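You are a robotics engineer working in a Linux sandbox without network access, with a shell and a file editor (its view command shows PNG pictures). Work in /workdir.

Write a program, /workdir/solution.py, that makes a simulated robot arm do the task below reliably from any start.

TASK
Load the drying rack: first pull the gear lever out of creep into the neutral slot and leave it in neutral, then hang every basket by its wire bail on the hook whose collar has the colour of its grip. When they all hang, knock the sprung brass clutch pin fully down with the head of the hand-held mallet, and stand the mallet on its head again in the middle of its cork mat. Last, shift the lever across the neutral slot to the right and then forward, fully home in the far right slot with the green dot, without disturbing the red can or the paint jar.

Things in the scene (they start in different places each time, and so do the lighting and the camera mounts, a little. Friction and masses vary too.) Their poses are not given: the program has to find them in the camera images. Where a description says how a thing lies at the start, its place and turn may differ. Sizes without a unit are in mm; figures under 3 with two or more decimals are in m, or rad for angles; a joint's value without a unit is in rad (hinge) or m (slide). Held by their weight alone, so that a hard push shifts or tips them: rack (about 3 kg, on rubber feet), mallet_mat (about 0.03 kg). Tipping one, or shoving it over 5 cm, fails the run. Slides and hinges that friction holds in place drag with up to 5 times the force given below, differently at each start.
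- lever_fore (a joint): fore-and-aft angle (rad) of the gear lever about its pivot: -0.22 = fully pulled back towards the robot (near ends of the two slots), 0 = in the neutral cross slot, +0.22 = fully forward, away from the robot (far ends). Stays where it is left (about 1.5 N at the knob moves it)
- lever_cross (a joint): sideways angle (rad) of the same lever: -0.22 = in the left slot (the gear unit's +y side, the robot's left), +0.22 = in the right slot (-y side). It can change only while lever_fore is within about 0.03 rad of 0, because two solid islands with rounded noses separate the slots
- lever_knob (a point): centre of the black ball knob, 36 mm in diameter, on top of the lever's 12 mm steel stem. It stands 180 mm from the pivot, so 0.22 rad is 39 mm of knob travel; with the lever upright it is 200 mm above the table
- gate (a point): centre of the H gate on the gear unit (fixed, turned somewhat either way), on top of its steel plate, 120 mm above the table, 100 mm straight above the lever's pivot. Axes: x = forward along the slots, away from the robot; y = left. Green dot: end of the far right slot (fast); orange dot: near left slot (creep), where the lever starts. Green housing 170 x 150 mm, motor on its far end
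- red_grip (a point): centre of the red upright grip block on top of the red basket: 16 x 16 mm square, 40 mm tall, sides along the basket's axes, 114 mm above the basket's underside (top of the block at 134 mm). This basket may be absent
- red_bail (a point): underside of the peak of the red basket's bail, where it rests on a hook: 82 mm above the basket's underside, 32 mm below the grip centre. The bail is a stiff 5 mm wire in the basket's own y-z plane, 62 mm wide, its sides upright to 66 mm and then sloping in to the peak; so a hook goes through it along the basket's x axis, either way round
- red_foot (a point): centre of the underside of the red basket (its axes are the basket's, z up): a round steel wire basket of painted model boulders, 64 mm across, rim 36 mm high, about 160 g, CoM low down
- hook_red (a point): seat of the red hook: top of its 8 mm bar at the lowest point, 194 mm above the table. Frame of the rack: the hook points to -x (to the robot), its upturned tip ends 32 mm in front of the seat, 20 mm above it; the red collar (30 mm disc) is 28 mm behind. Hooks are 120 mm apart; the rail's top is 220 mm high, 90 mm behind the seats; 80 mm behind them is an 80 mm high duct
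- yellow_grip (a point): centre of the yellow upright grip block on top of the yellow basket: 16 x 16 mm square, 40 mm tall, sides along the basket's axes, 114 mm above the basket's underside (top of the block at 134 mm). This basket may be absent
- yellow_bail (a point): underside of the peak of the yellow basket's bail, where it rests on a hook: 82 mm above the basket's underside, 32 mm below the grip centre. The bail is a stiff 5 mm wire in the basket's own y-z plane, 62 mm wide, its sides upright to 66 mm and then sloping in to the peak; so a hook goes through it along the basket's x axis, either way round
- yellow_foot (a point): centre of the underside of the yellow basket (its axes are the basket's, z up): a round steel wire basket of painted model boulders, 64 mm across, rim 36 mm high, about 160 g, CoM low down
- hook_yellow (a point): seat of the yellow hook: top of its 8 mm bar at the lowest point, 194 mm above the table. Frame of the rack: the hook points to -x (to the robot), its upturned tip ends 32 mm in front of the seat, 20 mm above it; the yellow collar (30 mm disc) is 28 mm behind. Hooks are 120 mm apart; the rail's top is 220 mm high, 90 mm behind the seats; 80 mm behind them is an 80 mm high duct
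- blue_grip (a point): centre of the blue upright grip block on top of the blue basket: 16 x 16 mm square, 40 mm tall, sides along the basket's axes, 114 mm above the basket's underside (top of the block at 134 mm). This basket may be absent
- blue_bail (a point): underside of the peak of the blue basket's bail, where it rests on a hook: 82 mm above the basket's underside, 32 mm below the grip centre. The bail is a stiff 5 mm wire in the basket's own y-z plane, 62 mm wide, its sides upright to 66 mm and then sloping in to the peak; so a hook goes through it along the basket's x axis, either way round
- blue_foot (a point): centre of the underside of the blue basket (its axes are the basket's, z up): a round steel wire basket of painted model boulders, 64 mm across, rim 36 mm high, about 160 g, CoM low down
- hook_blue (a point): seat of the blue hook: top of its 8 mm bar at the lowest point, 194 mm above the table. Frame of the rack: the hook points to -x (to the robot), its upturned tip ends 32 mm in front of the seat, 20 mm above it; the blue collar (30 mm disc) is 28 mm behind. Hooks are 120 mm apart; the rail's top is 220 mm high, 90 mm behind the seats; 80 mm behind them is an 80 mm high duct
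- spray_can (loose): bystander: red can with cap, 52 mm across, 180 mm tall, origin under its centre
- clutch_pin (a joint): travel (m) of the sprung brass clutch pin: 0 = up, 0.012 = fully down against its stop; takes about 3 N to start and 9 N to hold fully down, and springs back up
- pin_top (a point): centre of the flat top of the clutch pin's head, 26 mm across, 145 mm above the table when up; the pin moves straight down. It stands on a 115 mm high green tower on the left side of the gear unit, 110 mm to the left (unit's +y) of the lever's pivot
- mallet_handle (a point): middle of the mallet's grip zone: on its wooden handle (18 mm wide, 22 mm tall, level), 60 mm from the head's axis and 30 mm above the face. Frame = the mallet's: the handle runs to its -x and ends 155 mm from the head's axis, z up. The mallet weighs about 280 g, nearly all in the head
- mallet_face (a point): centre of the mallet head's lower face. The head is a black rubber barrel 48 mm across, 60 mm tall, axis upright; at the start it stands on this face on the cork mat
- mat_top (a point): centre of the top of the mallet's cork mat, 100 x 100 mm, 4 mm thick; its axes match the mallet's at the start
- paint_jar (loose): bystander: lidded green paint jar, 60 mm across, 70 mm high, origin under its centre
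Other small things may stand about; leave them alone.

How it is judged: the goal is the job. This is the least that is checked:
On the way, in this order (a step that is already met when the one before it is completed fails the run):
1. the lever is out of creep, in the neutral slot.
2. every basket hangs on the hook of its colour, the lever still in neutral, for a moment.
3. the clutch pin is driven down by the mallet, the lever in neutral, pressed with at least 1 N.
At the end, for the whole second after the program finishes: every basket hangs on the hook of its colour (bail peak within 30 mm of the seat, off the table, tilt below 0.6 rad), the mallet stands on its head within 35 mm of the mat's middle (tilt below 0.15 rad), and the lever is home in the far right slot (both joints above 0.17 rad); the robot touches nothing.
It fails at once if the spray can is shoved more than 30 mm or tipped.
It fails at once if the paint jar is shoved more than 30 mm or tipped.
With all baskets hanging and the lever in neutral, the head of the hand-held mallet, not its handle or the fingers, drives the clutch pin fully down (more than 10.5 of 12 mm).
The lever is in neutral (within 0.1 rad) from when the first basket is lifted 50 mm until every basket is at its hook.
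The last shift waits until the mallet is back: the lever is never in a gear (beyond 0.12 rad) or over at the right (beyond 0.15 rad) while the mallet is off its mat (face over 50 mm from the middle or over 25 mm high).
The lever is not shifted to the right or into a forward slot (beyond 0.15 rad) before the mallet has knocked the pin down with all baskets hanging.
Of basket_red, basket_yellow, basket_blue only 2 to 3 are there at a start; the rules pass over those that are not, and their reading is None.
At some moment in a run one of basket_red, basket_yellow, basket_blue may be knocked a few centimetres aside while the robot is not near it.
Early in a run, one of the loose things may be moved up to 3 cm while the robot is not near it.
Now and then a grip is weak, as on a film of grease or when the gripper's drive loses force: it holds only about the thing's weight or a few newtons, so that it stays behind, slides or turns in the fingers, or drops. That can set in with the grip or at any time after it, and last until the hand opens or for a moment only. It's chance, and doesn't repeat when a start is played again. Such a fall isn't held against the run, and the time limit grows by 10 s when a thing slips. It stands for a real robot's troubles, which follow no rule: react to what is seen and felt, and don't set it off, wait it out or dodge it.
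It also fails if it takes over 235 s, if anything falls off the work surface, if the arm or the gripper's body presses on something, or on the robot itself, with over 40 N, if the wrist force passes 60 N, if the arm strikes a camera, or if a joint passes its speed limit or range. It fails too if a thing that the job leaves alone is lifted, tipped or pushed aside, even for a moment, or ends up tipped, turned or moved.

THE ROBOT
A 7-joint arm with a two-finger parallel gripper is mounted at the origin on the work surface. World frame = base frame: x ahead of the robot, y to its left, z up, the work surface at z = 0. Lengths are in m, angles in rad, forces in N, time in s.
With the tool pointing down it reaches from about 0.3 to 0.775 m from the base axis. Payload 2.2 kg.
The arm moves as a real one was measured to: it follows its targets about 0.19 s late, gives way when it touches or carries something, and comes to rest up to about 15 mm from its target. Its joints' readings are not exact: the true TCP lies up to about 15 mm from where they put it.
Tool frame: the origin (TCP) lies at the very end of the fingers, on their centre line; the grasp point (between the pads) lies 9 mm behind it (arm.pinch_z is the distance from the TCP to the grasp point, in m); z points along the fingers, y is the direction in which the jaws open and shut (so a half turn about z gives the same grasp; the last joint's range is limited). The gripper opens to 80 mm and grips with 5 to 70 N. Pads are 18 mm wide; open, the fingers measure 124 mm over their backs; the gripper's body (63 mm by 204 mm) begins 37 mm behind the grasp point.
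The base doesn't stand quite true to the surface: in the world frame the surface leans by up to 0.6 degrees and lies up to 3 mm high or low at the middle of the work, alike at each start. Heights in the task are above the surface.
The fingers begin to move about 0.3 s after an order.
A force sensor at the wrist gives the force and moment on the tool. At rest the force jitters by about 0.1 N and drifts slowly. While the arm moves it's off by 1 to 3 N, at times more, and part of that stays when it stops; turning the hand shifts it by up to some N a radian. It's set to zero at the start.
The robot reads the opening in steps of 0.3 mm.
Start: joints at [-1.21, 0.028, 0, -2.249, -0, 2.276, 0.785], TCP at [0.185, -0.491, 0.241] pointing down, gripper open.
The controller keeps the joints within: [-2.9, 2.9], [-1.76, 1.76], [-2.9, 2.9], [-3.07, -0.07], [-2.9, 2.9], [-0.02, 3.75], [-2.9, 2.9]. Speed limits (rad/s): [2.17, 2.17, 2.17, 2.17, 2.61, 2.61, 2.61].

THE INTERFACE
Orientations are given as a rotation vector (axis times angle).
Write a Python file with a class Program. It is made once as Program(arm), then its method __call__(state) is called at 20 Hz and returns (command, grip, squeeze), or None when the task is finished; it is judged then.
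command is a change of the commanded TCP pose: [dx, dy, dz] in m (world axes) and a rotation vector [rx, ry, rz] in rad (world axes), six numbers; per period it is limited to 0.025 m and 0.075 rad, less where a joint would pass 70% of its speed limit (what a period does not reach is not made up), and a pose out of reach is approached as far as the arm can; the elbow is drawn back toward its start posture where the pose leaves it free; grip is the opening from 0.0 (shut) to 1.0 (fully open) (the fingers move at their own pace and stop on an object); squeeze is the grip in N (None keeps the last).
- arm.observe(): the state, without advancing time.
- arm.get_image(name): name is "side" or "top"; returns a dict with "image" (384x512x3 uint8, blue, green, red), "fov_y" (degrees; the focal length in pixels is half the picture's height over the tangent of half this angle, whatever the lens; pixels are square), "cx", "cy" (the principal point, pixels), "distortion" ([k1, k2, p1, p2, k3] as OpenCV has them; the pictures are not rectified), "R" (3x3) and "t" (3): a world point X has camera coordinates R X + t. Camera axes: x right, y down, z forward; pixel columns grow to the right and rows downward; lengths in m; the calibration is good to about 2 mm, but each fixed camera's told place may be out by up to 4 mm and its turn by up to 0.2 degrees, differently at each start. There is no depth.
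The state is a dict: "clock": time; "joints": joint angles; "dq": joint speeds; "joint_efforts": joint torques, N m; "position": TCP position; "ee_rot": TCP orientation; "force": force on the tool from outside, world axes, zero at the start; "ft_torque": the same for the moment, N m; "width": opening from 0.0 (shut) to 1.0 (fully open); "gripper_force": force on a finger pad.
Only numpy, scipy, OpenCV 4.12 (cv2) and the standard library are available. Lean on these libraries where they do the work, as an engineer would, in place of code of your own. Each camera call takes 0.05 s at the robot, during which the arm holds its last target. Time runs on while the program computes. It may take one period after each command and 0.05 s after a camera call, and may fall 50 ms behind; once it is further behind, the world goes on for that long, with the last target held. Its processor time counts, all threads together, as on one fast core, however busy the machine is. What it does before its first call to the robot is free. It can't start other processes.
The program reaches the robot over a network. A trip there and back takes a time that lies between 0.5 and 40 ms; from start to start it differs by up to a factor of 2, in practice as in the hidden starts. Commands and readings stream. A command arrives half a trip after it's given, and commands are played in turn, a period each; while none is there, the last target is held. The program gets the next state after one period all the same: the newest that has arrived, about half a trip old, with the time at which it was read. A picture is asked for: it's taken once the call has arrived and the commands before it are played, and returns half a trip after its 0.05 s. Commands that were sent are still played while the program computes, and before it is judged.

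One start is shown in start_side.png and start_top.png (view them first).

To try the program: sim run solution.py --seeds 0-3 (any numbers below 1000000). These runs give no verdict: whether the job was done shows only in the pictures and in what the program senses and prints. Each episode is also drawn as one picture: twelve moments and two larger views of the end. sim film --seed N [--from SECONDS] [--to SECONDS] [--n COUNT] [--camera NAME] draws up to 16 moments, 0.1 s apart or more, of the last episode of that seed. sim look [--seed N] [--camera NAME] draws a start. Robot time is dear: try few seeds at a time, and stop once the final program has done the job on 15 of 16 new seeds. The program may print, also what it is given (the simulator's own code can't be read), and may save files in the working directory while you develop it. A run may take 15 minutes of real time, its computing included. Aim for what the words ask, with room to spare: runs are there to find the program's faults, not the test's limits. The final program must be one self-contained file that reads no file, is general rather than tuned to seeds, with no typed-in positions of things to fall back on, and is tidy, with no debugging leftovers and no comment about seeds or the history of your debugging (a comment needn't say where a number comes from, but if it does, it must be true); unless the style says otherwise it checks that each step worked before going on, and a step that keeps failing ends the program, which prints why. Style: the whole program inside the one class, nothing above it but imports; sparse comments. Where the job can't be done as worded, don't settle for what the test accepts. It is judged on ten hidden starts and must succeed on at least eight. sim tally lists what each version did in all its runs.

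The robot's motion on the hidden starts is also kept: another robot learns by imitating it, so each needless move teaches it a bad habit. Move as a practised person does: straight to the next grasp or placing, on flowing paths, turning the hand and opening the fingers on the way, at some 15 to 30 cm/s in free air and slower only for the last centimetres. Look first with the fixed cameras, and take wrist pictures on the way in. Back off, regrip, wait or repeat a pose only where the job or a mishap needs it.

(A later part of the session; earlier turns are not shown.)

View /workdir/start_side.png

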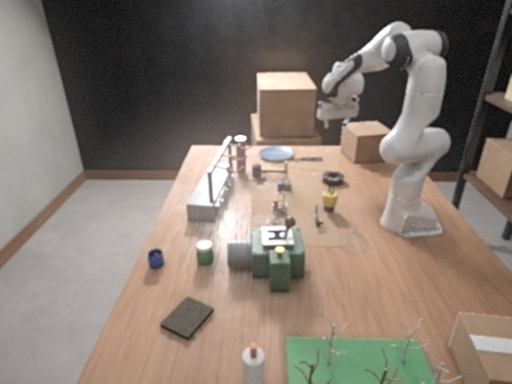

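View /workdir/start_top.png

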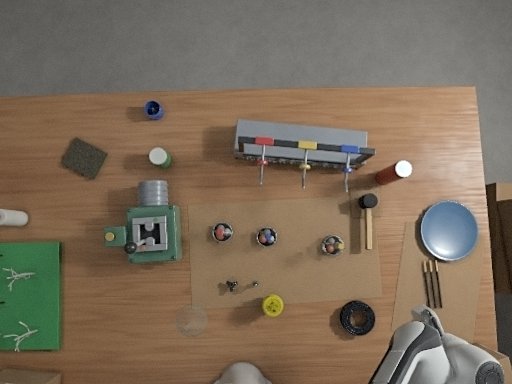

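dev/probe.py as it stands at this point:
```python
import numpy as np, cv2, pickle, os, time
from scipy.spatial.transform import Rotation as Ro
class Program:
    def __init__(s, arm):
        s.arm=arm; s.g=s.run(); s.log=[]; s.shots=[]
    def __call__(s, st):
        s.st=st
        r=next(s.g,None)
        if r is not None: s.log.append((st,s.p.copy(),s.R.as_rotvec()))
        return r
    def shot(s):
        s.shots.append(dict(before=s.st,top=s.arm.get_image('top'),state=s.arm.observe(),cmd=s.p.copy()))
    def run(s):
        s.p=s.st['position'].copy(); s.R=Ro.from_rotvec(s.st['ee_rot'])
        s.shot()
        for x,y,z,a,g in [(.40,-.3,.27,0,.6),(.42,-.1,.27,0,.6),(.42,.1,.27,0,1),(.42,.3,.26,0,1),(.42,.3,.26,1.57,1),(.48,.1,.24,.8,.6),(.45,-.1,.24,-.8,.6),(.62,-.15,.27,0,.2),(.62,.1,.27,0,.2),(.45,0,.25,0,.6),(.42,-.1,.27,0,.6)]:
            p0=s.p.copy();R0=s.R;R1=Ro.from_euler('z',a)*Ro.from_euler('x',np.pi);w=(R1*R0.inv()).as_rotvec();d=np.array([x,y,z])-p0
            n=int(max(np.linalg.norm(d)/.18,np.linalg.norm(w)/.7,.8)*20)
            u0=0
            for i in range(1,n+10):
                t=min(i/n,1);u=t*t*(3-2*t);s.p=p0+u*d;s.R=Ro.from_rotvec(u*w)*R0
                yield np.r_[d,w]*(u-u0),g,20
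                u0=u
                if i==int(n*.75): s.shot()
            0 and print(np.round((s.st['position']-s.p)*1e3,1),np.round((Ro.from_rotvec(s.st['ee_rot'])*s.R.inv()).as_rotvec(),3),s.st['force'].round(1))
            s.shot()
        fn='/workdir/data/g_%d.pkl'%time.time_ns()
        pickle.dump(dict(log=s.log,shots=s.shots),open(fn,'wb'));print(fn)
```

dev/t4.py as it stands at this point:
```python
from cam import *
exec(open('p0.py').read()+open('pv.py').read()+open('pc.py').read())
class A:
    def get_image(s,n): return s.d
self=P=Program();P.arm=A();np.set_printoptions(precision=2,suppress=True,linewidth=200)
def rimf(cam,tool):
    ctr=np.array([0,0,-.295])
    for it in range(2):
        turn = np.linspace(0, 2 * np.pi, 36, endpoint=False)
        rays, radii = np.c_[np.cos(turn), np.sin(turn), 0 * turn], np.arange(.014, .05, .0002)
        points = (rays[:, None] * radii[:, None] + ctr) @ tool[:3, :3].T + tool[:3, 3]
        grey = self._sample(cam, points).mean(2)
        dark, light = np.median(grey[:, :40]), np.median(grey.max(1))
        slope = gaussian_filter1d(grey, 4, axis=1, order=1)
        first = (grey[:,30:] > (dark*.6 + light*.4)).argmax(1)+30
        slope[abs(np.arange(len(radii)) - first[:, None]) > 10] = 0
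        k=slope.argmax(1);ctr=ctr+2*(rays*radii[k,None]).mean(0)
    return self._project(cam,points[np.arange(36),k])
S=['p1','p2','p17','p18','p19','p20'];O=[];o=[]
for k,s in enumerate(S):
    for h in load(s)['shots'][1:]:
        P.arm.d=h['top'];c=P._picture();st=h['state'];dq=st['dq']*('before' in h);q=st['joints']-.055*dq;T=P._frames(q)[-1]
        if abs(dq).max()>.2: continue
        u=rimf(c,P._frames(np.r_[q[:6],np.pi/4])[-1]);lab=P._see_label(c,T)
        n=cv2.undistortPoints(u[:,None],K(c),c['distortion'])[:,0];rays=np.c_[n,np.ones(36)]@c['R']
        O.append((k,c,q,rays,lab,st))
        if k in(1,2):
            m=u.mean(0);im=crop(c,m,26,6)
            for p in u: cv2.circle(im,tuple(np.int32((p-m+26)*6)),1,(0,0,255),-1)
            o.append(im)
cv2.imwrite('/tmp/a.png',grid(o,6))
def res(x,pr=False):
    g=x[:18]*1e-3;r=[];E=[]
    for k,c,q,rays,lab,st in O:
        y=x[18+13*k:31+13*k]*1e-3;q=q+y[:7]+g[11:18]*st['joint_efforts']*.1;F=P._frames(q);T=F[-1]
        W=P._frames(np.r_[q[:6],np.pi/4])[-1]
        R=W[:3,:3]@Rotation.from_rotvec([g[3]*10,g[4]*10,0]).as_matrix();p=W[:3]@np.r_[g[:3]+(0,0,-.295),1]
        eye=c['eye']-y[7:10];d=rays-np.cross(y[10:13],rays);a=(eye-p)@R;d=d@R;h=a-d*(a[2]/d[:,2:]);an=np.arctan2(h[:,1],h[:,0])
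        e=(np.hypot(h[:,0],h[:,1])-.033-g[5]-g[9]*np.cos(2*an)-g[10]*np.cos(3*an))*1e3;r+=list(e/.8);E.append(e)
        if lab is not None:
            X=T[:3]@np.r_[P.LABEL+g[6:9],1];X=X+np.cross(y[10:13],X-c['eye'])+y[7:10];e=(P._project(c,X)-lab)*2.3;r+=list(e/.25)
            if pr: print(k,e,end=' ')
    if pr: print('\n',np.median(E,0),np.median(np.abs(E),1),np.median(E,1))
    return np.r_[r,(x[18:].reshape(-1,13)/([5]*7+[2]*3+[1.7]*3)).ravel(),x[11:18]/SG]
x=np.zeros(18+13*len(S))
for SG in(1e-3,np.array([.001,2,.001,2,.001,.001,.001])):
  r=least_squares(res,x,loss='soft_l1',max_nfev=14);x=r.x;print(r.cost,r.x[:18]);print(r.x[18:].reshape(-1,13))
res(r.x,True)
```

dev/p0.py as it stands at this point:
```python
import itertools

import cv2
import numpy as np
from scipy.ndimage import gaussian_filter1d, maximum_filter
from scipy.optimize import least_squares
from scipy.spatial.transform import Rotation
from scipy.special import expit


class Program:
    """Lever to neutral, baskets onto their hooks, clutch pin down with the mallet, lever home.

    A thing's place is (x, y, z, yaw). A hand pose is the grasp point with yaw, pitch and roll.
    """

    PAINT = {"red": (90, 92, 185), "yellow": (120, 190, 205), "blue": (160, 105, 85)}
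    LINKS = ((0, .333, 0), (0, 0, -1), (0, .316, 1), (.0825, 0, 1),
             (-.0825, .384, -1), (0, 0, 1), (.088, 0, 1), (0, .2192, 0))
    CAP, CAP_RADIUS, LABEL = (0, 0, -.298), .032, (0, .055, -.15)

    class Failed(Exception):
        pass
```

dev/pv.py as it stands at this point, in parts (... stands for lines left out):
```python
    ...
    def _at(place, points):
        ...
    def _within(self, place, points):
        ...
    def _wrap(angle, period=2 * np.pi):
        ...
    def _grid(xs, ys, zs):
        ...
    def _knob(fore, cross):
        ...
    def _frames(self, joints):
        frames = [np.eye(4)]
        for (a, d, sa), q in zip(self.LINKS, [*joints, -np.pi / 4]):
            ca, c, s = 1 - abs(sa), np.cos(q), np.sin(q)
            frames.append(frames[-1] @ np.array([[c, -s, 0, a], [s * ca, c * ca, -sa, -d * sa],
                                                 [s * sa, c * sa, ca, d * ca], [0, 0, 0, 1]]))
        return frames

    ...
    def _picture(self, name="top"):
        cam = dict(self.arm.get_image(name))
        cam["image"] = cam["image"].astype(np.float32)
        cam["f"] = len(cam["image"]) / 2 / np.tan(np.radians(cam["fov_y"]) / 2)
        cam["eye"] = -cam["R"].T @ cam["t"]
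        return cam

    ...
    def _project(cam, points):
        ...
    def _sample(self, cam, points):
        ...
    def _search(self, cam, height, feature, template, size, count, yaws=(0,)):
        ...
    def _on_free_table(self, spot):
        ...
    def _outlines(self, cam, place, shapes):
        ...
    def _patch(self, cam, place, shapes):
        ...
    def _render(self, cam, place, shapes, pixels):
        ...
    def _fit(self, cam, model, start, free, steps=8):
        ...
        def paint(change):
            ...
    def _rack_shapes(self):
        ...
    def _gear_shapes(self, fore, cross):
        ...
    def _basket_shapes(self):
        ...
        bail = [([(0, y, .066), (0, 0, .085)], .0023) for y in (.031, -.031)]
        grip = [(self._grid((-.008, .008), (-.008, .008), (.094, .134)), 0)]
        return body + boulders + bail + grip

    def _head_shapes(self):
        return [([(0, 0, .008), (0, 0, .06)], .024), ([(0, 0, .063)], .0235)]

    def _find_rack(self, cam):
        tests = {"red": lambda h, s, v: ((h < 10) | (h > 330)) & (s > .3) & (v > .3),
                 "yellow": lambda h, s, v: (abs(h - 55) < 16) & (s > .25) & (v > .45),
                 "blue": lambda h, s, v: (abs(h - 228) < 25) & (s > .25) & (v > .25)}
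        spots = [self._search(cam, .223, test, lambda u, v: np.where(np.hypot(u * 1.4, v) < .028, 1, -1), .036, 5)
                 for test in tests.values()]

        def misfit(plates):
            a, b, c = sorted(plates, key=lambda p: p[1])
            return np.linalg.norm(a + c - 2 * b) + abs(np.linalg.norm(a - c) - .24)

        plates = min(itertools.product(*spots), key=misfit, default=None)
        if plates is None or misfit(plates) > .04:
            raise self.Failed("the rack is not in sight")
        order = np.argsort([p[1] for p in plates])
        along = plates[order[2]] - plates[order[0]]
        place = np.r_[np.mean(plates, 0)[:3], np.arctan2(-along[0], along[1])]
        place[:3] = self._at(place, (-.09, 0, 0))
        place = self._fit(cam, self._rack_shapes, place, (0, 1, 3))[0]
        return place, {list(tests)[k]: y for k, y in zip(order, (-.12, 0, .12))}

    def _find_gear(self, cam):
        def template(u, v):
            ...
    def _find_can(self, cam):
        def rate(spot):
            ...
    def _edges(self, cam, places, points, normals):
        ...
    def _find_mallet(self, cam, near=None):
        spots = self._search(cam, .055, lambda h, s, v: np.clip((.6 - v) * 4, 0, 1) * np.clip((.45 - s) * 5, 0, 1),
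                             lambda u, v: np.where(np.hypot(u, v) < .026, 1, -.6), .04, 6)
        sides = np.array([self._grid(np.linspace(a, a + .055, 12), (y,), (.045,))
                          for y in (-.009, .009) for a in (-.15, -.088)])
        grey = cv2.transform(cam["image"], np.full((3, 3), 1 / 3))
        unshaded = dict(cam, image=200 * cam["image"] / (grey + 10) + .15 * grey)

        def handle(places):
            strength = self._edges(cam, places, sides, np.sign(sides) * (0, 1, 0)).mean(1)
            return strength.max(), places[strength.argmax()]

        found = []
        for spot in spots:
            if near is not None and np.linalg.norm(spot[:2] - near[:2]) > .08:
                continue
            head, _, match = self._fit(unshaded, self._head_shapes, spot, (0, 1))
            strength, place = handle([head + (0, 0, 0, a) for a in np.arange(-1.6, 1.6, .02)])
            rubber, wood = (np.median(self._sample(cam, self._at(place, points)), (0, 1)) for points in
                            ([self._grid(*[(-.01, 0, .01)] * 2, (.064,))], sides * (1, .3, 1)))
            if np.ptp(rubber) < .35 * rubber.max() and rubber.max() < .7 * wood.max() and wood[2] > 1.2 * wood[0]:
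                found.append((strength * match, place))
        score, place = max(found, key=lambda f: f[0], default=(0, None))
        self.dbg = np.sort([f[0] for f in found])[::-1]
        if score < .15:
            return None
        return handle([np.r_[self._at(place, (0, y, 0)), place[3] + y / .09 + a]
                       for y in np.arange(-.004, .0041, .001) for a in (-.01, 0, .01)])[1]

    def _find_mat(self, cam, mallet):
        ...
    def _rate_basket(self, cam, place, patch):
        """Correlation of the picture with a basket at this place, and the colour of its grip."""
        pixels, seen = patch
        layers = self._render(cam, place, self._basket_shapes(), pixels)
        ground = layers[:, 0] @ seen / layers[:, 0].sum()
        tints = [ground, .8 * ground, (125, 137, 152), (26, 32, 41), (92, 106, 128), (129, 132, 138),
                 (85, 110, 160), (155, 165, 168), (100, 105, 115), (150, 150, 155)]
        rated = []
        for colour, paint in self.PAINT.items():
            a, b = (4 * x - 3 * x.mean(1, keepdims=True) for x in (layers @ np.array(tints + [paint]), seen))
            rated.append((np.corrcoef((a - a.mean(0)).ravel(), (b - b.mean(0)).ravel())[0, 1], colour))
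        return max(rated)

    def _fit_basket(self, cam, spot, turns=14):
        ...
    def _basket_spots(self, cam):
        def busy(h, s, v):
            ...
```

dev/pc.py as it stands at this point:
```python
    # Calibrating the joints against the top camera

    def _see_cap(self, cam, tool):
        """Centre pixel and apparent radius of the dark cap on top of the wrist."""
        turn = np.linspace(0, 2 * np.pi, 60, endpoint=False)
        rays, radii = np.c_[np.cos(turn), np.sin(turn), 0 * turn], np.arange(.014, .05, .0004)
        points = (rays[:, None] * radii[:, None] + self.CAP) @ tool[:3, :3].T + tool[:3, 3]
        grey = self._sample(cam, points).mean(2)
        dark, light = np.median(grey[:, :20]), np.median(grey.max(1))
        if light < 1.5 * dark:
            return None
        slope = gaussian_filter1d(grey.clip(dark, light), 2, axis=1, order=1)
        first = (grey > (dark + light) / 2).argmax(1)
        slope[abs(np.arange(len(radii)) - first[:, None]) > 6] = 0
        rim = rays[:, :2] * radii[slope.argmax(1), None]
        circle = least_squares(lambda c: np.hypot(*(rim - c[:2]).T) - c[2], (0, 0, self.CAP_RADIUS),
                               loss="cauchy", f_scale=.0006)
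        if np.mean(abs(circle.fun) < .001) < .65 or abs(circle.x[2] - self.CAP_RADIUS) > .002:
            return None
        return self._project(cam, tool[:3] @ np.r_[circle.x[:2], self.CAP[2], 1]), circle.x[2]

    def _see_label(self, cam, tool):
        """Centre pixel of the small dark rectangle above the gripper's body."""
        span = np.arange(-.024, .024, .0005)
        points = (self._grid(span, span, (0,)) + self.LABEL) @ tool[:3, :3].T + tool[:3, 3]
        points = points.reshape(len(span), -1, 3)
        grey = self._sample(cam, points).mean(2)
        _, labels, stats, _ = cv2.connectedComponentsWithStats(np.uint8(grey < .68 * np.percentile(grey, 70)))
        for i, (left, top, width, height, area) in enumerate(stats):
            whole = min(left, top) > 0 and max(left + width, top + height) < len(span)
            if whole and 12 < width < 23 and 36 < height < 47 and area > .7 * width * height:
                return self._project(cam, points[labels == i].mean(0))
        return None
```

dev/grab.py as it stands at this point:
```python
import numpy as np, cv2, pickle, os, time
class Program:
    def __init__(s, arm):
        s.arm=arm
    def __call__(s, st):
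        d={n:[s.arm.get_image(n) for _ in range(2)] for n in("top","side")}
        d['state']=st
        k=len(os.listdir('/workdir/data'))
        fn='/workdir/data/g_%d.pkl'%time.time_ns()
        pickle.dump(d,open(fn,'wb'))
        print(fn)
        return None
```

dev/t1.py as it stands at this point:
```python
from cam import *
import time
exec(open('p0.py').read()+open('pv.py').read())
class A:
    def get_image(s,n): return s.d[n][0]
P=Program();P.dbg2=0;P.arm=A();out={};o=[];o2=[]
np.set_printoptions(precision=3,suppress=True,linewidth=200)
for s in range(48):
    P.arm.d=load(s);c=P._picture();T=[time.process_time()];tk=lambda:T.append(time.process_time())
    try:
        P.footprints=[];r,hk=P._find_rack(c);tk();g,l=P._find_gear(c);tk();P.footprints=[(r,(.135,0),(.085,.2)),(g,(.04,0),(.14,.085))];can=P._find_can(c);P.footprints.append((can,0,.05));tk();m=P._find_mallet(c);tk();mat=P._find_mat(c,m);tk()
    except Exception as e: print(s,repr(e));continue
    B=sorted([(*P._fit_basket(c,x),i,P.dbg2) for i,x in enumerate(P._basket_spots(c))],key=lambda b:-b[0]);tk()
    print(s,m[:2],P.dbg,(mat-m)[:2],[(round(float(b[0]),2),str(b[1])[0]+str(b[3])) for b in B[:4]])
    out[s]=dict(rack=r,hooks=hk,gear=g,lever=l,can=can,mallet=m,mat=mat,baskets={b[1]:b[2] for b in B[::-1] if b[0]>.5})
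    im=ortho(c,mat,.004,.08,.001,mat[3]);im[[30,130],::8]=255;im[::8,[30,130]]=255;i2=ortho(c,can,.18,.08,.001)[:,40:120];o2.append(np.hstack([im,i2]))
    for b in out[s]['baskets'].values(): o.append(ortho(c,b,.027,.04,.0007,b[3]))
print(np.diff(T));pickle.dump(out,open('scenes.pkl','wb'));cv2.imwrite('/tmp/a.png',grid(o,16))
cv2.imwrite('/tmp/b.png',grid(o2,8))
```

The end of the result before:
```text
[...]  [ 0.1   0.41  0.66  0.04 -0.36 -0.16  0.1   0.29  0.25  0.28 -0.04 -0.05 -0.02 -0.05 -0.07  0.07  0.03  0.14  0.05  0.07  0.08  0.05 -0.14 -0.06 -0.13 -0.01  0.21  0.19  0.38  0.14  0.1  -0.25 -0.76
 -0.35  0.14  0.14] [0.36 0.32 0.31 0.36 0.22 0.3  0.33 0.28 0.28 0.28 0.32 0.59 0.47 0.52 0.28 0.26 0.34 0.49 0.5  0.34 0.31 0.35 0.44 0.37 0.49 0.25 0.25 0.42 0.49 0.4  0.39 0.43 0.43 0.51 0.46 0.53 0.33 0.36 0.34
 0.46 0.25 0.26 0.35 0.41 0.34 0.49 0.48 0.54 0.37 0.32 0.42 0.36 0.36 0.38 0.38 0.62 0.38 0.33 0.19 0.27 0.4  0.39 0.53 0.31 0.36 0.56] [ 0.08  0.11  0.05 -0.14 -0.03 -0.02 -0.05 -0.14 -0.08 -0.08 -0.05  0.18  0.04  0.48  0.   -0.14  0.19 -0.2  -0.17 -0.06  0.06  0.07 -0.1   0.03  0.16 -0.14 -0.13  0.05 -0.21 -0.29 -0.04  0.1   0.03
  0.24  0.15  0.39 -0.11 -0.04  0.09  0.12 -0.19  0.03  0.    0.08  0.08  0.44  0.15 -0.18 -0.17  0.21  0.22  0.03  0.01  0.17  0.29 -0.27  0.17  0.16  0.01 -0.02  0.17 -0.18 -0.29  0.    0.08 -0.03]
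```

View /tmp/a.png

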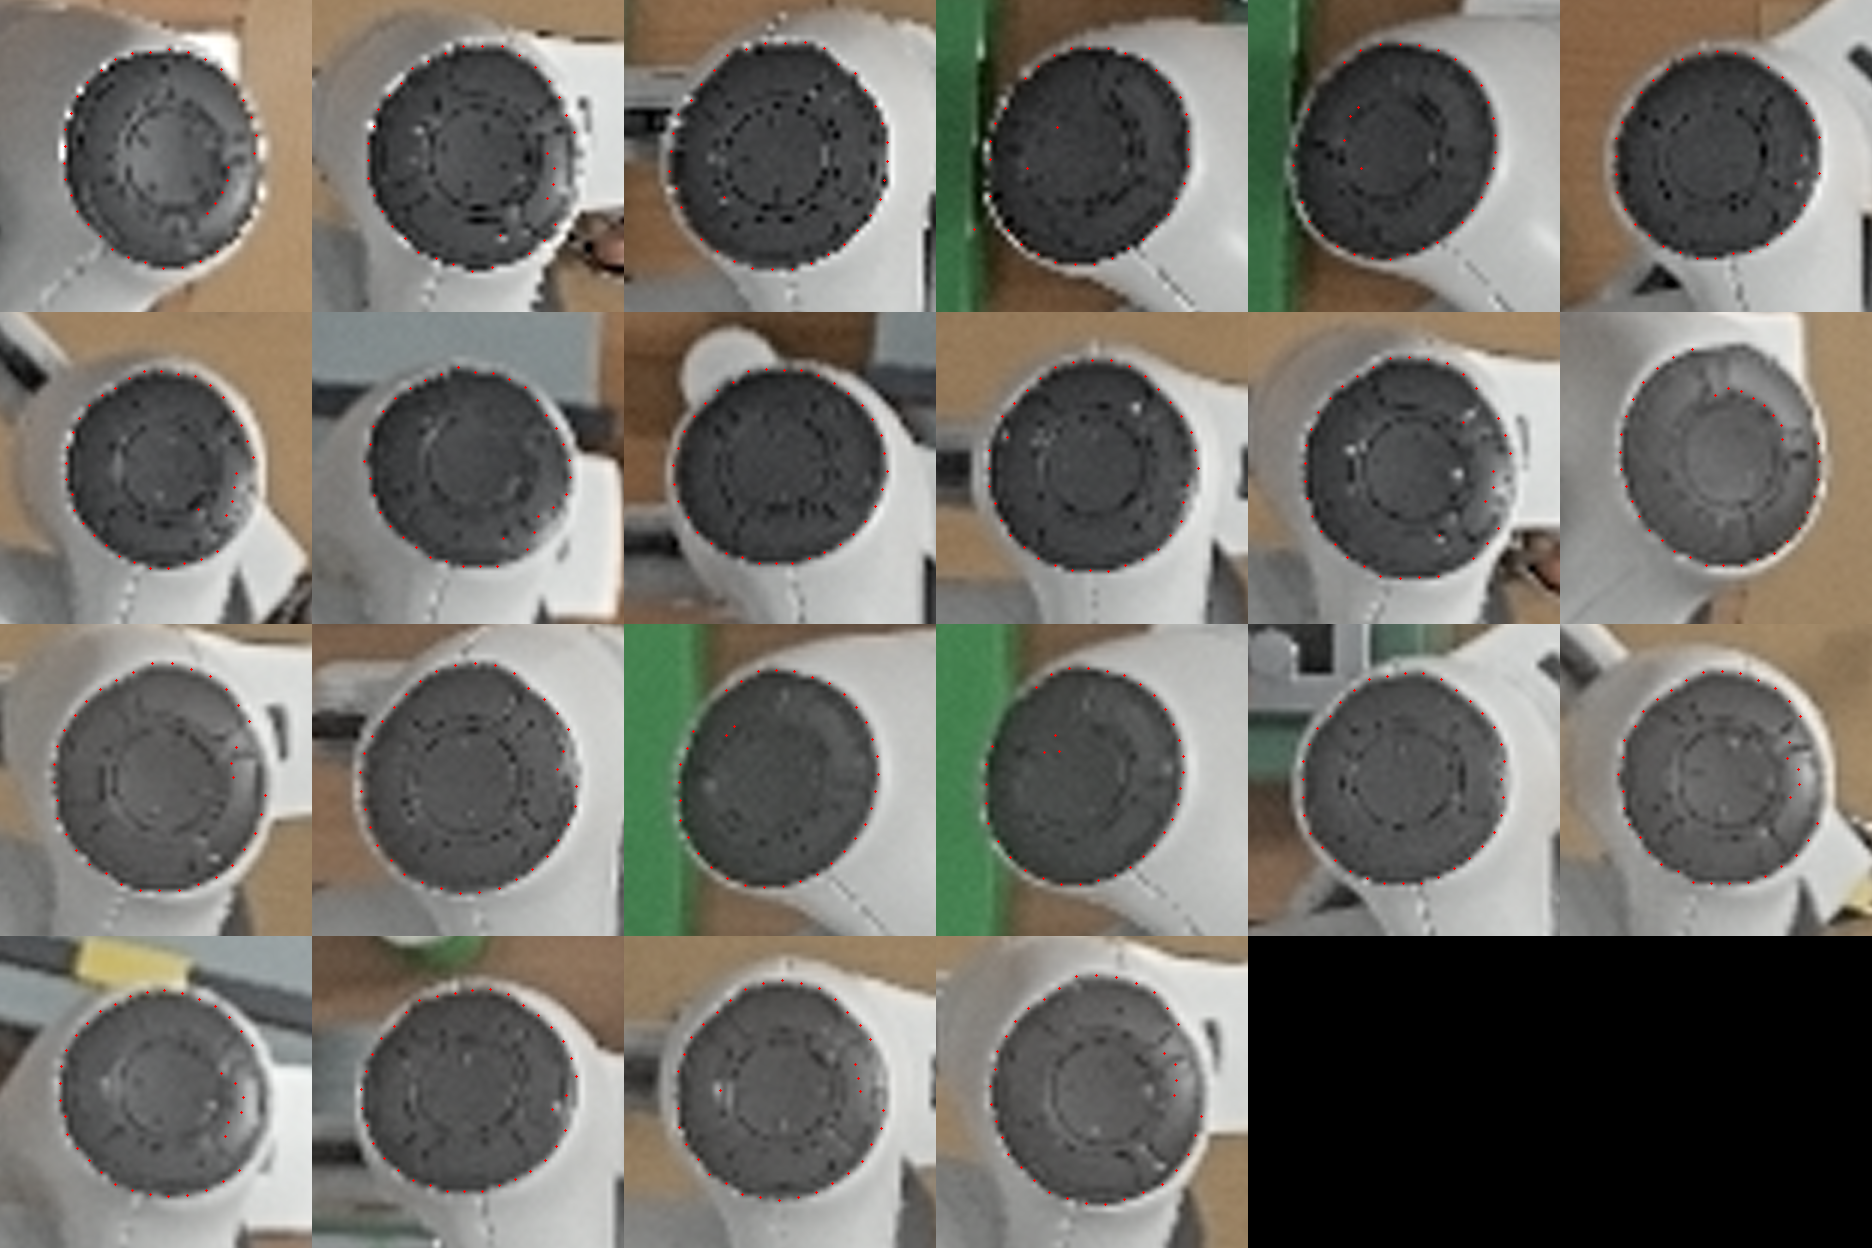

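```bash
cd /workdir/dev; export OMP_NUM_THREADS=1; python3 - <<'E'
import re
s=open('probe.py').read()
a=s.index("        for x,y,z,a,g in");b=s.index("            p0=s.p.copy()")
s=s[:a]+"        g=.5\n        for x,y,z,a,pi,ro in [(.45,-.25,.28,0,0,-.45),(.45,-.05,.28,0,.45,-.2),(.5,.05,.28,0,-.5,0),(.45,.15,.28,0,0,.45),(.45,.05,.28,0,0,-.5),(.45,.05,.28,-1,0,-.2),(.45,.05,.4,0,0,0),(.45,0,.28,1.5,0,0),(.5,0,.28,1.5,-.5,0),(.45,-.15,.28,2.6,0,0),(.62,-.15,.29,2.6,-.3,.3),(.68,0,.29,1,-.4,0),(.68,.1,.28,0,0,0),(.42,.0,.17,0,0,0)]:\n"+s[b:]
s=s.replace("Ro.from_euler('z',a)","Ro.from_euler('y',pi)*Ro.from_euler('x',ro)*Ro.from_euler('z',a)").replace("if i==int(n*.75): s.shot()","pass").replace("n+10","n+14").replace("(.42,.0,.17,0,0,0)","(.42,.0,.25,0,0,0)")
open('probe2.py','w').write(s)
t=open('t4.py').read()
t=t.replace("'p20']","'p20','p12','p33']").replace("ctr=np.array([0,0,-.295])","tool=tool.copy();tool[:3,3]=tool[:3]@[0,.003,-.29,1];tool[:3,:3]=tool[:3,:3]@Rotation.from_rotvec([.04,-.243,0]).as_matrix();ctr=np.zeros(3)")
t=t.replace("q=q+y[:7]+","q=q+x[-7:]*1e-3+y[:7]+").replace("x[18:].reshape(-1,13)/([5]*7+[2]*3+[1.7]*3)).ravel(),x[11:18]/SG","x[18:-7].reshape(-1,13)/([SJ]*7+[2.5]*3+[2]*3)).ravel(),x[11:18]/SG,x[-7:]/8").replace("13*len(S))","13*len(S)+7)")
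t=t.replace("for SG in(1e-3,np.array([.001,2,.001,2,.001,.001,.001])):","for SG,SJ in((1e-3,3),(1e-3,.05),(np.array([.001,2,.001,2,.001,.001,.001]),.05)):").replace("print(r.x[18:].reshape(-1,13))","print(r.x[-7:]);print(r.x[18:-7].reshape(-1,13))").replace("res(r.x,True)","")
open('t4.py','w').write(t)
E
cd ..; sim run dev/probe2.py --seeds 12,33 | awk '{print} /^seed/{s=$2; sub(":","",s)} /pkl/{system("mv "$1" data/sp"s".pkl")}' | grep -E "ran|peaks|rror"; cd dev; python3 t4.py
```

```text
seed 12: ran (32.15 s)
  peaks (forces smoothed over 0.04 s; joint_speed as a share of its limit): {'wrist_N': 1.07, 'joint_speed': 0.61}
seed 33: ran (32.08 s)
  peaks (forces smoothed over 0.04 s; joint_speed as a share of its limit): {'wrist_N': 1.07, 'joint_speed': 0.61}
3046.1084594530575 [ -0.06   0.23   3.83   1.44 -23.73   1.42   0.09   3.16  -1.46   0.89   0.47   0.    -0.    -0.    -0.     0.    -0.     0.  ]
[ 0.22  0.31  7.55 -5.87 26.87 -3.9  -0.01]
[[ 1.07  1.88 -0.66 -0.12  1.72  0.33 -0.37 -1.91  0.96 -2.23  5.04  0.83  0.36]
 [ 0.06 -1.42 -0.03 -0.32  0.12 -0.73  0.07  3.45  0.04 -0.35  0.51 -1.35 -0.01]
 [ 0.73  1.24  0.07  0.19  1.66 -0.35  1.14 -2.88  2.79 -1.68  0.94  1.   -0.23]
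 [-0.67 -0.6   0.44 -0.53  0.01 -0.09  0.54  2.07 -1.82 -3.81  3.13  1.22  0.12]
 [ 3.25 -0.81  0.22 -0.14  3.66  1.33  1.03  3.31  1.38 -4.51 -0.14  0.52  0.67]
 [ 0.08  0.41 -0.45 -0.83 -0.93 -1.38  1.05  0.64 -1.68  1.74 -0.28  0.33  0.52]
 [-3.11 -0.    2.04  0.56  1.78 -1.33 -5.57  0.89 -0.53 -2.54  2.88  0.91 -1.16]
 [-1.39 -0.48  1.02 -0.52  3.    0.77  0.34  1.57  1.61  1.45 -0.81  1.84 -1.34]]
3076.928276459609 [  0.03   0.36   3.81   1.58 -23.67   1.42   0.16   3.16  -1.31   0.89   0.47   0.    -0.    -0.    -0.     0.    -0.     0.  ]
[ 0.1   0.21  8.02 -6.32 27.04 -3.98 -0.02]
[[ 0.    0.01 -0.   -0.    0.   -0.    0.   -1.64  0.91 -2.73  5.06  0.85  0.39]
 [-0.   -0.01 -0.    0.   -0.    0.    0.07  3.15  0.09 -0.05  0.42 -1.4  -0.1 ]
 [ 0.    0.01 -0.   -0.    0.    0.15  0.   -2.54  2.89 -1.88  1.04  1.13  0.16]
 [-0.    0.04 -0.    0.   -0.    0.   -0.    1.88 -1.83 -3.81  2.98  1.23 -0.1 ]
 [ 0.02  0.01  0.02  0.   -0.    0.   -0.02  2.99  2.12 -4.31  0.6   0.36  2.45]
 [-0.    0.   -0.   -0.   -0.   -0.   -0.13  0.87 -1.61  1.27 -0.58  0.63  0.25]
 [-0.01 -0.   -0.    0.    0.    0.   -0.02  0.89 -1.02 -2.22  2.62  0.79 -2.18]
 [-0.01 -0.   -0.   -0.    0.    0.    0.    1.33  1.21  1.5  -0.93  1.87 -2.04]]
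3060.2516673038735 [  0.02   0.36   3.77   1.54 -23.55   1.42   0.21   3.19  -1.32   0.88   0.47   0.    -0.5   -0.    -0.11   0.    -0.     0.  ]
[ 0.08 -0.52  8.09 -6.01 27.23 -3.94 -0.02]
[[ 0.    0.01 -0.   -0.    0.   -0.    0.   -1.53  0.9  -2.7   5.09  1.09  0.44]
 [ 0.   -0.    0.    0.   -0.    0.   -0.    2.9   0.17  0.03  0.33 -1.61 -0.1 ]
 [ 0.    0.   -0.   -0.    0.   -0.    0.   -2.47  2.91 -1.88  1.03  1.36  0.18]
 [-0.   -0.    0.    0.   -0.    0.   -0.    1.73 -1.77 -3.74  2.91  1.16 -0.17]
 [ 0.   -0.    0.    0.    0.    0.   -0.    2.79  2.15 -4.28  0.64  0.16  3.27]
 [ 0.    0.    0.   -0.   -0.   -0.    0.    0.98 -1.5   1.3  -0.71  0.89  0.25]
 [-0.   -0.    0.    0.   -0.    0.   -0.    0.67 -1.12 -2.17  2.73  0.62 -2.67]
 [-0.   -0.   -0.    0.    0.    0.    0.    1.15  1.11  1.53 -0.82  1.77 -2.36]]
```

```bash
cd /workdir/dev; export OMP_NUM_THREADS=1; python3 - <<'E'
s=open('p0.py').read()
a=s.index("    CAP, CAP_RADIUS")
s=s[:a]+'''    # Measured on this arm: joint zeros, the surface's lean and height under the base, marks on the wrist.
    JOINT_ZEROS = (0, 0, .008, -.0063, .028, -.004, 0)
    SURFACE_LEAN, SURFACE_HEIGHT = (0, 0, 0), 0
    CAP, CAP_SLANT, CAP_RADIUS, LABEL = (0, 0, -.2912), -.237, .0344, (0, .0582, -.1513)
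    # Upright prisms about the grasp point: centre, half sizes, corner radius.
    HAND = (((0, .029, .014), (.01, .009, .023), 0), ((0, -.029, .014), (.01, .009, .023), 0),
            ((0, 0, .055), (.024, .102, .018), .01), ((0, 0, .11), (.033, .104, .04), .015),
            ((0, 0, .19), (.048, .048, .09), .048), ((-.08, 0, .21), (.07, .1, .055), .04))
    BASKET = (((0, 0, .019), (.034, .034, .019), .034), ((0, 0, .05), (.003, .034, .02), 0))
    MALLET = (((0, 0, .034), (.024, .024, .03), .024), ((-.08, 0, .034), (.075, .009, .011), 0))
    HANGING = .112
    FAST, TRIES = .28, 4

    class Failed(Exception):
        """The job cannot go on."""

    class Mishap(Exception):
        """A step went wrong and may be tried again."""

    def __init__(self, arm):
        self.arm = arm
        self.job = self._job()
        self.surface = np.eye(4)
        self.surface[:3] = np.c_[Rotation.from_rotvec(self.SURFACE_LEAN).as_matrix(), (0, 0, self.SURFACE_HEIGHT)]
        self.base = np.linalg.inv(self.surface)
        # Joint zeros, the top camera's shift and turn, and the age of its pictures.
        self.errors = np.r_[self.JOINT_ZEROS, np.zeros(6), .057]
        self.doubt = np.diag(np.r_[[.002] * 7, [.003] * 3, [.0025] * 3, .008] ** 2)
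        self.state = self.target = self.eye = None
        self.trim, self.lead, self.history = np.zeros(6), np.zeros(6), []
        self.opening, self.squeeze = .08, 30
        self.yielding = np.zeros((3, 3))
        self.footprints, self.thoughts = [], iter(())
        self.baskets, self.hung, self.seen = {}, set(), {}
        self.held, self.way_out = None, []

    def __call__(self, state):
        self._sense(state)
        try:
            next(self.job)
        except StopIteration:
            return None
        except self.Failed as why:
            print("Stopped:", why)
            return None
        next(self.thoughts, None)
        return self._command(), self.opening / .08, self.squeeze

'''
open('p0.py','w').write(s)
s=open('pv.py').read()
s=s.replace("frames = [np.eye(4)]","frames = [self.base]")
s=s.replace('''        cam["eye"] = -cam''','''        cam["R"], cam["t"] = cam["R"] @ self.surface[:3, :3], cam["R"] @ self.surface[:3, 3] + cam["t"]
        cam["eye"] = -cam''')
a=s.index('        tests = {"red"');b=s.index("        def misfit")
s=s[:a]+'''        spots = [self._search(cam, .223, lambda *hsv: self._painted(colour, *hsv),
                              lambda u, v: np.where(np.hypot(u * 1.4, v) < .028, 1, -1), .036, 5)
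                 for colour in self.PAINT]

'''+s[b:]
s=s.replace("list(tests)","list(self.PAINT)")
s=s.replace('''    def _find_rack(''','''    def _painted(self, colour, h, s, v):
        hue, spread, bright = {"red": (350, 20, .3), "yellow": (55, 16, .45), "blue": (228, 25, .25)}[colour]
        return (abs(self._wrap(h - hue, 360)) < spread) & (s > .27) & (v > bright)

    def _find_rack(''')
s=s.replace('''        return max(rated)

''','''        match, colour = max(rated)
        bluish = np.mean(seen[:, 0] > 1.2 * seen[:, 2] + 5)
        return match - 2 * max(bluish - .1, 0), colour

''')
s=s.replace("if score < .15:","if score < (.1 if near is None else .13):")
open('pv.py','w').write(s)
s=open('pc.py').read()
a=s.index("    def _see_cap");b=s.index("    def _see_label")
s=s[:a]+'''    def _as_seen(self, point, errors):
        return point + errors[7:10] + np.cross(errors[10:13], point - self.eye)

    def _marks(self, state, errors):
        """Frames of the wrist's cap and label, where the top camera would place them."""
        joints = state["joints"] + errors[:7] - errors[13] * state["dq"]
        cap, label = self._frames([*joints[:6], np.pi / 4])[-1], self._frames(joints)[-1]
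        for frame, mark in ((cap, self.CAP), (label, self.LABEL)):
            frame[:3, 3] = self._as_seen(frame[:3] @ (*mark, 1), errors)
        cap[:3, :3] = cap[:3, :3] @ Rotation.from_euler("y", self.CAP_SLANT).as_matrix()
        return cap, label

    def _see_cap(self, cam, frame):
        """Centre pixel and apparent distance of the dark, slightly oval cap on top of the wrist."""
        turn = np.linspace(0, 2 * np.pi, 60, endpoint=False)
        rays, radii = np.c_[np.cos(turn), np.sin(turn)], np.arange(.014, .05, .0002)
        oval = .0009 * np.cos(2 * turn) + .0005 * np.cos(3 * turn)
        circle = np.array([0, 0, self.CAP_RADIUS])
        for skip in (30, 85):
            points = rays[:, None] * radii[:, None] + circle[:2]
            grey = self._sample(cam, points @ frame[:3, :2].T + frame[:3, 3]).mean(2)
            level = .6 * np.median(grey[:, :40]) + .4 * np.median(grey.max(1))
            slope = gaussian_filter1d(grey, 4, axis=1, order=1)
            first = (grey[:, skip:] > level).argmax(1) + skip
            slope[abs(np.arange(len(radii)) - first[:, None]) > 10] = 0
            rim = points[np.arange(len(turn)), slope.argmax(1)]
            fit = least_squares(lambda c: np.hypot(*(rim - c[:2]).T) - c[2] - oval, circle,
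                                loss="cauchy", f_scale=.0006)
            circle = fit.x
        if np.mean(abs(fit.fun) < .001) < .65 or abs(circle[2] - self.CAP_RADIUS) > .001:
            return np.full(3, np.nan)
        return np.r_[self._project(cam, frame[:3] @ (*circle[:2], 0, 1)),
                     np.linalg.norm(frame[:3, 3] - self.eye) * self.CAP_RADIUS / circle[2]]

'''+s[b:]
s=s.replace("_see_label(self, cam, tool)","_see_label(self, cam, frame)").replace("""(self._grid(span, span, (0,)) + self.LABEL) @ tool[:3, :3].T + tool[:3, 3]
        points = points.reshape""","(self._grid(span, span, (0,)) @ frame[:3, :3].T + frame[:3, 3]).reshape").replace("        return None\n","        return np.full(2, np.nan)\n")
s+='''    def _calibrate(self, cam, state):
        """One Kalman update of the errors from the wrist's marks."""
        def expect(errors):
            cap, label = (frame[:3, 3] for frame in self._marks(state, errors))
            return np.r_[self._project(cam, cap), np.linalg.norm(cap - self.eye), self._project(cam, label)]

        cap, label = self._marks(state, self.errors)
        expected = expect(self.errors)
        miss = np.r_[self._see_cap(cam, cap), self._see_label(cam, label)] - expected
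        slope = np.array([expect(self.errors + step) - expected for step in 1e-5 * np.eye(14)]).T / 1e-5
        noise = np.diag(np.array([.25, .25, .007, .2, .2]) * (1 + abs(state["dq"]).max())) ** 2
        spread = slope @ self.doubt @ slope.T + noise
        use = miss ** 2 < 25 * np.diag(spread)
        gain = self.doubt @ slope[use].T @ np.linalg.inv(spread[np.ix_(use, use)])
        self.errors = self.errors + gain @ miss[use]
        self.doubt = self.doubt - gain @ slope[use] @ self.doubt
        self.log("cal", miss)  #D

'''
open('pc.py','w').write(s)
E
cat > pm.py <<'E'
    # Moving

    @staticmethod
    def _attitude(pose):
        return Rotation.from_euler("ZYX", np.asarray(pose)[..., 3:])

    def _sense(self, state):
        first, self.state = self.state is None, state
        self.clock, self.width = state["clock"], state["width"] * .08
        self.links = self._frames(state["joints"] + self.errors[:7])
        point = self.links[-1][:3] @ (0, 0, -self.arm.pinch_z, 1)
        if self.eye is not None:
            ray = self._as_seen(point, self.errors) - self.eye
            point = self.eye + ray * (point[2] - self.eye[2]) / ray[2]
        turn = Rotation.from_matrix(self.links[-1][:3, :3] * (1, -1, -1))
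        self.pose = np.r_[point, turn.as_euler("ZYX")]
        told = Rotation.from_rotvec(state["ee_rot"])
        shift = state["position"] - told.apply((0, 0, self.arm.pinch_z)) - point
        self.twist = turn.inv() * told
        if first:
            self.target, self.shift, self.force = self.pose.copy(), shift, state["force"]
            self.sent = state["position"].copy(), told
        self.shift = self.shift + .3 * (shift - self.shift)
        self.force = self.force + .6 * (state["force"] - self.force)

    def _command(self):
        """Step towards the target, trimmed by how far the arm is from where its lag would put it."""
        self.history = self.history[-20:] + [np.r_[self.clock, self.target]]
        times, *tracks = np.transpose(self.history)
        past = np.array([np.interp(self.clock - np.array([.16, .26, .36]), times, track) for track in tracks]).T
        due, speed = past.mean(0), self._span(past[0] - past[2]) / .2
        error = np.r_[due[:3] - self.pose[:3], (self._attitude(due) * self._attitude(self.pose).inv()).as_rotvec()]
        error[:3] -= self.yielding @ error[:3]
        error /= 1 + (speed / .15) ** 2
        limit = np.repeat((.02, .06), 3)
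        self.trim = np.clip(self.trim + .1 * error, -limit, limit)
        self.lead += .5 * (np.clip(.5 * error, -limit / 2, limit / 2) - self.lead)
        extra = self.trim + self.lead
        turn = Rotation.from_rotvec(extra[3:]) * self._attitude(self.target) * self.twist
        move = self.target[:3] + extra[:3] + self.shift + turn.apply((0, 0, self.arm.pinch_z)) - self.sent[0]
        spin = (turn * self.sent[1].inv()).as_rotvec()
        move, spin = (v * min(1, most / (np.linalg.norm(v) + 1e-12)) for v, most in ((move, .02), (spin, .06)))
        self.sent = self.sent[0] + move, Rotation.from_rotvec(spin) * self.sent[1]
        return np.r_[move, spin]

    @staticmethod
    def _span(change):
        return np.hypot(np.linalg.norm(change[..., :3], axis=-1), .27 * np.linalg.norm(change[..., 3:], axis=-1))

    @staticmethod
    def _moved(pose, by):
        return pose + np.r_[by, np.zeros(len(pose) - 3)]

    def _curve(self, poses, step):
        """Evenly spaced poses along a polyline with rounded corners."""
        corners = [poses[0]]
        for pose in poses[1:-1]:
            if min(self._span(pose - corners[-1]), self._span(pose - poses[-1])) > .002:
                corners.append(pose)
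        corners.append(poses[-1])
        line, t = [corners[0]], np.linspace(0, 1, 12)[:, None]
        for before, corner, after in zip(corners, corners[1:], corners[2:]):
            a, b = ((end - corner) * min(.5, .07 / self._span(end - corner)) for end in (before, after))
            line.extend(corner + a * (1 - t) ** 2 + b * t ** 2)
        line = np.array(line + [corners[-1]])
        along = np.r_[0, np.cumsum(self._span(np.diff(line, axis=0)))]
        marks = np.linspace(0, along[-1], int(along[-1] / step) + 3)
        return np.array([np.interp(marks, along, track) for track in line.T]).T, marks

    def _follow(self, poses, speed=FAST, arrive=.06, until=None, most=14):
        """Glide through the poses, easing in at the end. True if `until` cut it short."""
        curve, along = self._curve([self.target, *poses], .002)
        step = max(along[1], 1e-6)
        bend = np.pad(self._span(np.diff(curve, 2, axis=0)), 1) / step ** 2
        limit = np.minimum(np.minimum(speed, arrive + 4 * (along[-1] - along)) ** 2, 1.2 / (bend + 1e-6))
        limit[[0, -1]] = 0
        pace = np.sqrt((limit + 1.6 * abs(along - along[:, None])).min(1)) + 1e-4
        times = np.r_[0, np.cumsum(2 * step / (pace[1:] + pace[:-1]))]
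        for t in np.arange(.05, times[-1] + .05, .05):
            self.target = np.array([np.interp(t, times, track) for track in curve.T])
            yield from self._tick(most)
            if until and until():
                return True
        return False

    def _tick(self, most=30):
        yield
        if self.held and self.width < .008:
            raise self.Mishap("it slipped out of the fingers")
        if np.linalg.norm(self.force) > most:
            raise self.Mishap("the hand ran into something")

    def _wait(self, done, seconds):
        end = self.clock + seconds
        while not done():
            if self.clock > end:
                return False
            yield from self._tick()
        return True

    def _settle(self, within=.003):
        yield from self._wait(lambda: np.linalg.norm((self.target - self.pose)[:3]) < within, 1)

    def _grip(self, name, size, squeeze):
        yield from self._settle(.006)
        self.opening, self.squeeze = 0, squeeze
        yield
        self._look(name)
        widths = []

        def shut():
            widths.append(self.width)
            return len(widths) > 5 and np.ptp(widths[-3:]) < .0004 and self.width < size + .008

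        yield from self._wait(shut, 1.5)
        self.log("grip", name, self.width * 1e3, (self.pose - self.target) * 1e3, self.force, self.state["gripper_force"])  #D
        if not -.005 < self.width - size < .008:
            raise self.Mishap("the fingers missed it")
        self.held = name

    def _release(self, opening, way_out):
        name, self.held, self.opening, self.way_out = self.held, None, opening, way_out
        yield
        self._look(name)
        yield from self._wait(lambda: self.width > opening - .012, 1.5)
        self.yielding = np.zeros((3, 3))
        self._digest()

    # Keeping clear

    def _obstacles(self, without=None, baskets=None):
        """The scene as balls: x, y, z, radius."""
        def rod(a, b, radius):
            count = int(np.linalg.norm(np.subtract(a, b)) / max(radius, .008)) + 1
            return np.linspace((*a, radius), (*b, radius), count)

        rack = [rod((.09, -.19, .212), (.09, .19, .212), .014), rod((.1, -.19, .06), (.1, .19, .06), .028)]
        rack += [rod((.09, y, .08), (.09, y, .2), .014) for y in (-.18, .18)]
        for y in self.hooks.values():
            rack += [rod((-.028, y, .21), (0, y, .19), .004), rod((0, y, .19), (.08, y, .21), .004),
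                     [(.034, y, .198, .014)]]
        gear = [rod((-.06, y, .075), (.065, y, .075), .032) for y in (-.05, .05)]
        gear += [rod((-.035, y, .1), (.035, y, .1), .024) for y in (-.035, 0, .035)]
        gear += [[(.13, 0, .05, .06), (0, .11, .085, .045), (0, .11, .135, .015), (*self._knob(*self.lever), .02)],
                 rod((0, 0, .02), self._knob(*self.lever), .01)]
        things = {"rack": (self.rack, rack), "gear": (self.gear, gear),
                  "can": (self.can, [rod((0, 0, .02), (0, 0, .165), .031)]),
                  "mallet": (self.mallet, [[(0, 0, .04, .03)], rod((-.15, 0, .034), (-.03, 0, .034), .014)])}
        basket = [[(0, 0, .02, .037), (0, .025, .062, .012), (0, -.025, .062, .012)],
                  rod((0, 0, .085), (0, 0, .126), .011)]
        things.update({colour: (place, basket) for colour, place in (baskets or self.baskets).items()})
        things = [(place, np.vstack(balls)) for name, (place, balls) in things.items() if name != without]
        return np.vstack([np.c_[self._at(place, balls[:, :3]), balls[:, 3]] for place, balls in things])

    def _clearance(self, poses, balls, load=None):
        """Gap at each pose between the balls and the hand with its load (prisms, hold)."""
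        poses = np.asarray(poses)
        near = np.linalg.norm(balls[:, None, :3] - poses[:, :3], axis=-1).min(1) < .28
        balls, turn = balls[near], self._attitude(poses)
        bodies = [(self.HAND, turn, 0)]
        if load:
            bodies.append((load[0], turn * self._attitude(load[1]).inv(), load[1][:3]))
        gap = np.ones(len(poses))
        for prisms, turn, offset in bodies:
            local = np.float32((balls[:, :3] - poses[:, None, :3]) @ turn.as_matrix() + offset).T.copy()
            for centre, half, corner in prisms:
                x, y, z = (abs(c - m) - h for c, m, h in zip(local, centre, half))
                flat = np.sqrt(np.maximum(x + corner, 0) ** 2 + np.maximum(y + corner, 0) ** 2) - corner
                distance = np.sqrt(np.maximum(flat, 0) ** 2 + np.maximum(z, 0) ** 2)
                distance += np.minimum(np.maximum(np.maximum(x, y), z), 0)
                gap = np.minimum(gap, (distance - balls[:, 3:]).min(0, initial=1))
        return gap

    def _route(self, way_in, balls, load=None, floor=.16):
        """The shortest clear way from the last exit to this entry: direct, higher, or further from the rack."""
        start, end = [self.target, *self.way_out][-1], way_in[0]
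        away = self._at(self.rack, (-1, 0, 0)) - self.rack[:3]
        routes = []
        for height, out, back in itertools.product((0, .04, .08, .12, .16), (0, .04, .08, .13), (0, .05, .1)):
            a, b = self._moved(start, out * away), self._moved(end, back * away)
            over = [self._moved(p, (0, 0, max(floor + height - p[2], 0))) for p in (a, b)]
            routes.append(np.array([self.target, *self.way_out, a, *over, b, *way_in]))
        routes = sorted(np.unique(routes, axis=0), key=lambda r: self._span(np.diff(r, axis=0)).sum())
        rated = []
        for route in routes:
            curve, along = self._curve(route, .014)
            gap = self._clearance(curve, balls, load)
            wanted = np.minimum(np.minimum(gap[0] + .15 * (along - .03).clip(0),
                                           gap[-1] + .15 * (along[::-1] - .03).clip(0)) - .004, .022)
            rated.append((gap - wanted).min() - .01 * along[-1])
            if np.all(gap >= wanted):
                break
        else:
            route = routes[np.argmax(rated)]
        self.log("route", len(rated), len(routes), self._clearance(self._curve(route, .014)[0], balls, load).min() * 1e3, max(rated) * 1e3)  #D
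        self.way_out = []
        return list(route[1:])

E
cat > pt.py <<'E'
    def _job(self):
        self.eye=self._picture()["eye"];self.opening=0
        for x,y in PTS:
            p=np.array([x,y,.03,0,0,0.]);up=self.target.copy();up[2]=.25
            yield from self._follow([up,p+[0,0,.22,0,0,0],p])
            E=[]
            for i in range(20):
                yield;E.append((self.pose-self.target)[:3]*1e3)
            self.log("err",*E[3::3])
            f0=self.force[2]
            yield from self._follow([p-[0,0,.04,0,0,0]],speed=.012,until=lambda:self.force[2]-f0>2.5)
            self.log("touch",self.links[-1][:3,3]*1e3)
E
cat > mk.py <<'E'
import sys,re
parts=sys.argv[1:] or ['pj.py']
s=''.join(open('/workdir/dev/'+p).read() for p in ['p0.py']+parts+['pm.py','pv.py','pc.py']).rstrip()+'\n'
if parts==['pj.py']: open('/workdir/solution.py','w').write(''.join(l for l in s.splitlines(True) if not l.rstrip().endswith('#D') and 'self.dbg' not in l))
open('/workdir/dev/dbg.py','w').write(s+open('/workdir/dev/tail.py').read())
E
cat > tail.py <<'E'

import pickle,time
PTS=[(.42,.08),(.55,.0),(.47,-.12),(.42,-.44),(.34,.28),(.4,.5),(.35,-.22)]
np.set_printoptions(precision=2,suppress=True,linewidth=200)
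Base=Program
class Program(Base):
    def __init__(s,arm):
        super().__init__(arm);s.L=[];s.pics=[]
    def log(s,*a): print('%.2f'%getattr(s,'clock',0),*[round(float(x),2) if isinstance(x,(float,np.floating)) else x for x in a])
    def _picture(s,name='top'):
        c=super()._picture(name);s.pics.append((getattr(s,'clock',0),name,dict(c,image=c['image'].astype(np.uint8))));return c
    def __call__(s,st):
        r=super().__call__(st);s.L.append(np.r_[s.clock,s.target,s.pose,st['force'],st['ft_torque'],s.width,st['gripper_force'],s.trim,st['joints']])
        if r is None:
            fn='/workdir/data/g_%d.pkl'%time.time_ns();pickle.dump(dict(L=np.array(s.L),pics=s.pics,**{k:getattr(s,k,None) for k in('rack','gear','mat','hooks','baskets')}),open(fn,'wb'));print(fn)
        return r
E
cat > run.sh <<'E'
cd /workdir; sim run dev/dbg.py --seeds $1 | awk '/^seed/{s=$2; sub(":","",s)} /pkl/{system("mv "$1" data/sr"s".pkl");next} {print}' | tee -a dev/runs.log
E
python3 mk.py pt.py; sed -i 's/P=Program();/P=Program.__new__(Program);P.surface=P.base=np.eye(4);/' t1.py; python3 t1.py | grep -oE "\(0\.[4-6][0-9]*, '[a-z]" | sort | uniq -c | tr '\n' ' '; sed -i 's/^PTS=.*/PTS=[(.42,.12),(.56,.1),(.42,-.12),(.56,-.25),(.37,-.28),(.62,.36),(.3,.53)]/' tail.py;  python3 mk.py pt.py; bash run.sh 33
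```

```text
      1 (0.4, 'r       1 (0.41, 'b       1 (0.41, 'r       1 (0.41, 'y       3 (0.42, 'b       2 (0.42, 'r       2 (0.42, 'y       5 (0.43, 'b       1 (0.43, 'r       1 (0.43, 'y       1 (0.44, 'b       1 (0.44, 'r       1 (0.45, 'b       2 (0.45, 'r       6 (0.46, 'b       1 (0.46, 'r       2 (0.47, 'b       1 (0.47, 'r       2 (0.48, 'b       1 (0.49, 'b       1 (0.51, 'b       3 (0.52, 'b       1 (0.53, 'b       1 (0.54, 'b       1 (0.55, 'b       1 (0.6, 'y       1 (0.61, 'b       1 (0.61, 'r       1 (0.65, 'r       1 (0.66, 'r       2 (0.69, 'r seed 33: stopped at 3.93 s: the program stopped with an error, or used up its computing time (3.93 s)
  peaks (forces smoothed over 0.04 s; joint_speed as a share of its limit): {'wrist_N': 24.15, 'joint_speed': 0.47}
  printed:
    Traceback (most recent call last):
      File "/workdir/dev/dbg.py", line 628, in __call__
        r=super().__call__(st);s.L.append(np.r_[s.clock,s.target,s.pose,st['force'],st['ft_torque'],s.width,st['gripper_force'],s.trim,st['joints']])
      File "/workdir/dev/dbg.py", line 59, in __call__
        next(self.job)
        ~~~~^^^^^^^^^^
      File "/workdir/dev/dbg.py", line 72, in _job
        yield from self._follow([up,p+[0,0,.22,0,0,0],p])
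      File "/workdir/dev/dbg.py", line 160, in _follow
        yield from self._tick(most)
      File "/workdir/dev/dbg.py", line 170, in _tick
        raise self.Mishap("the hand ran into something")
    program.Program.Mishap: the hand ran into something
seed 33 drawn, picture: /workdir/pics/film_59_33.png
1 run
```

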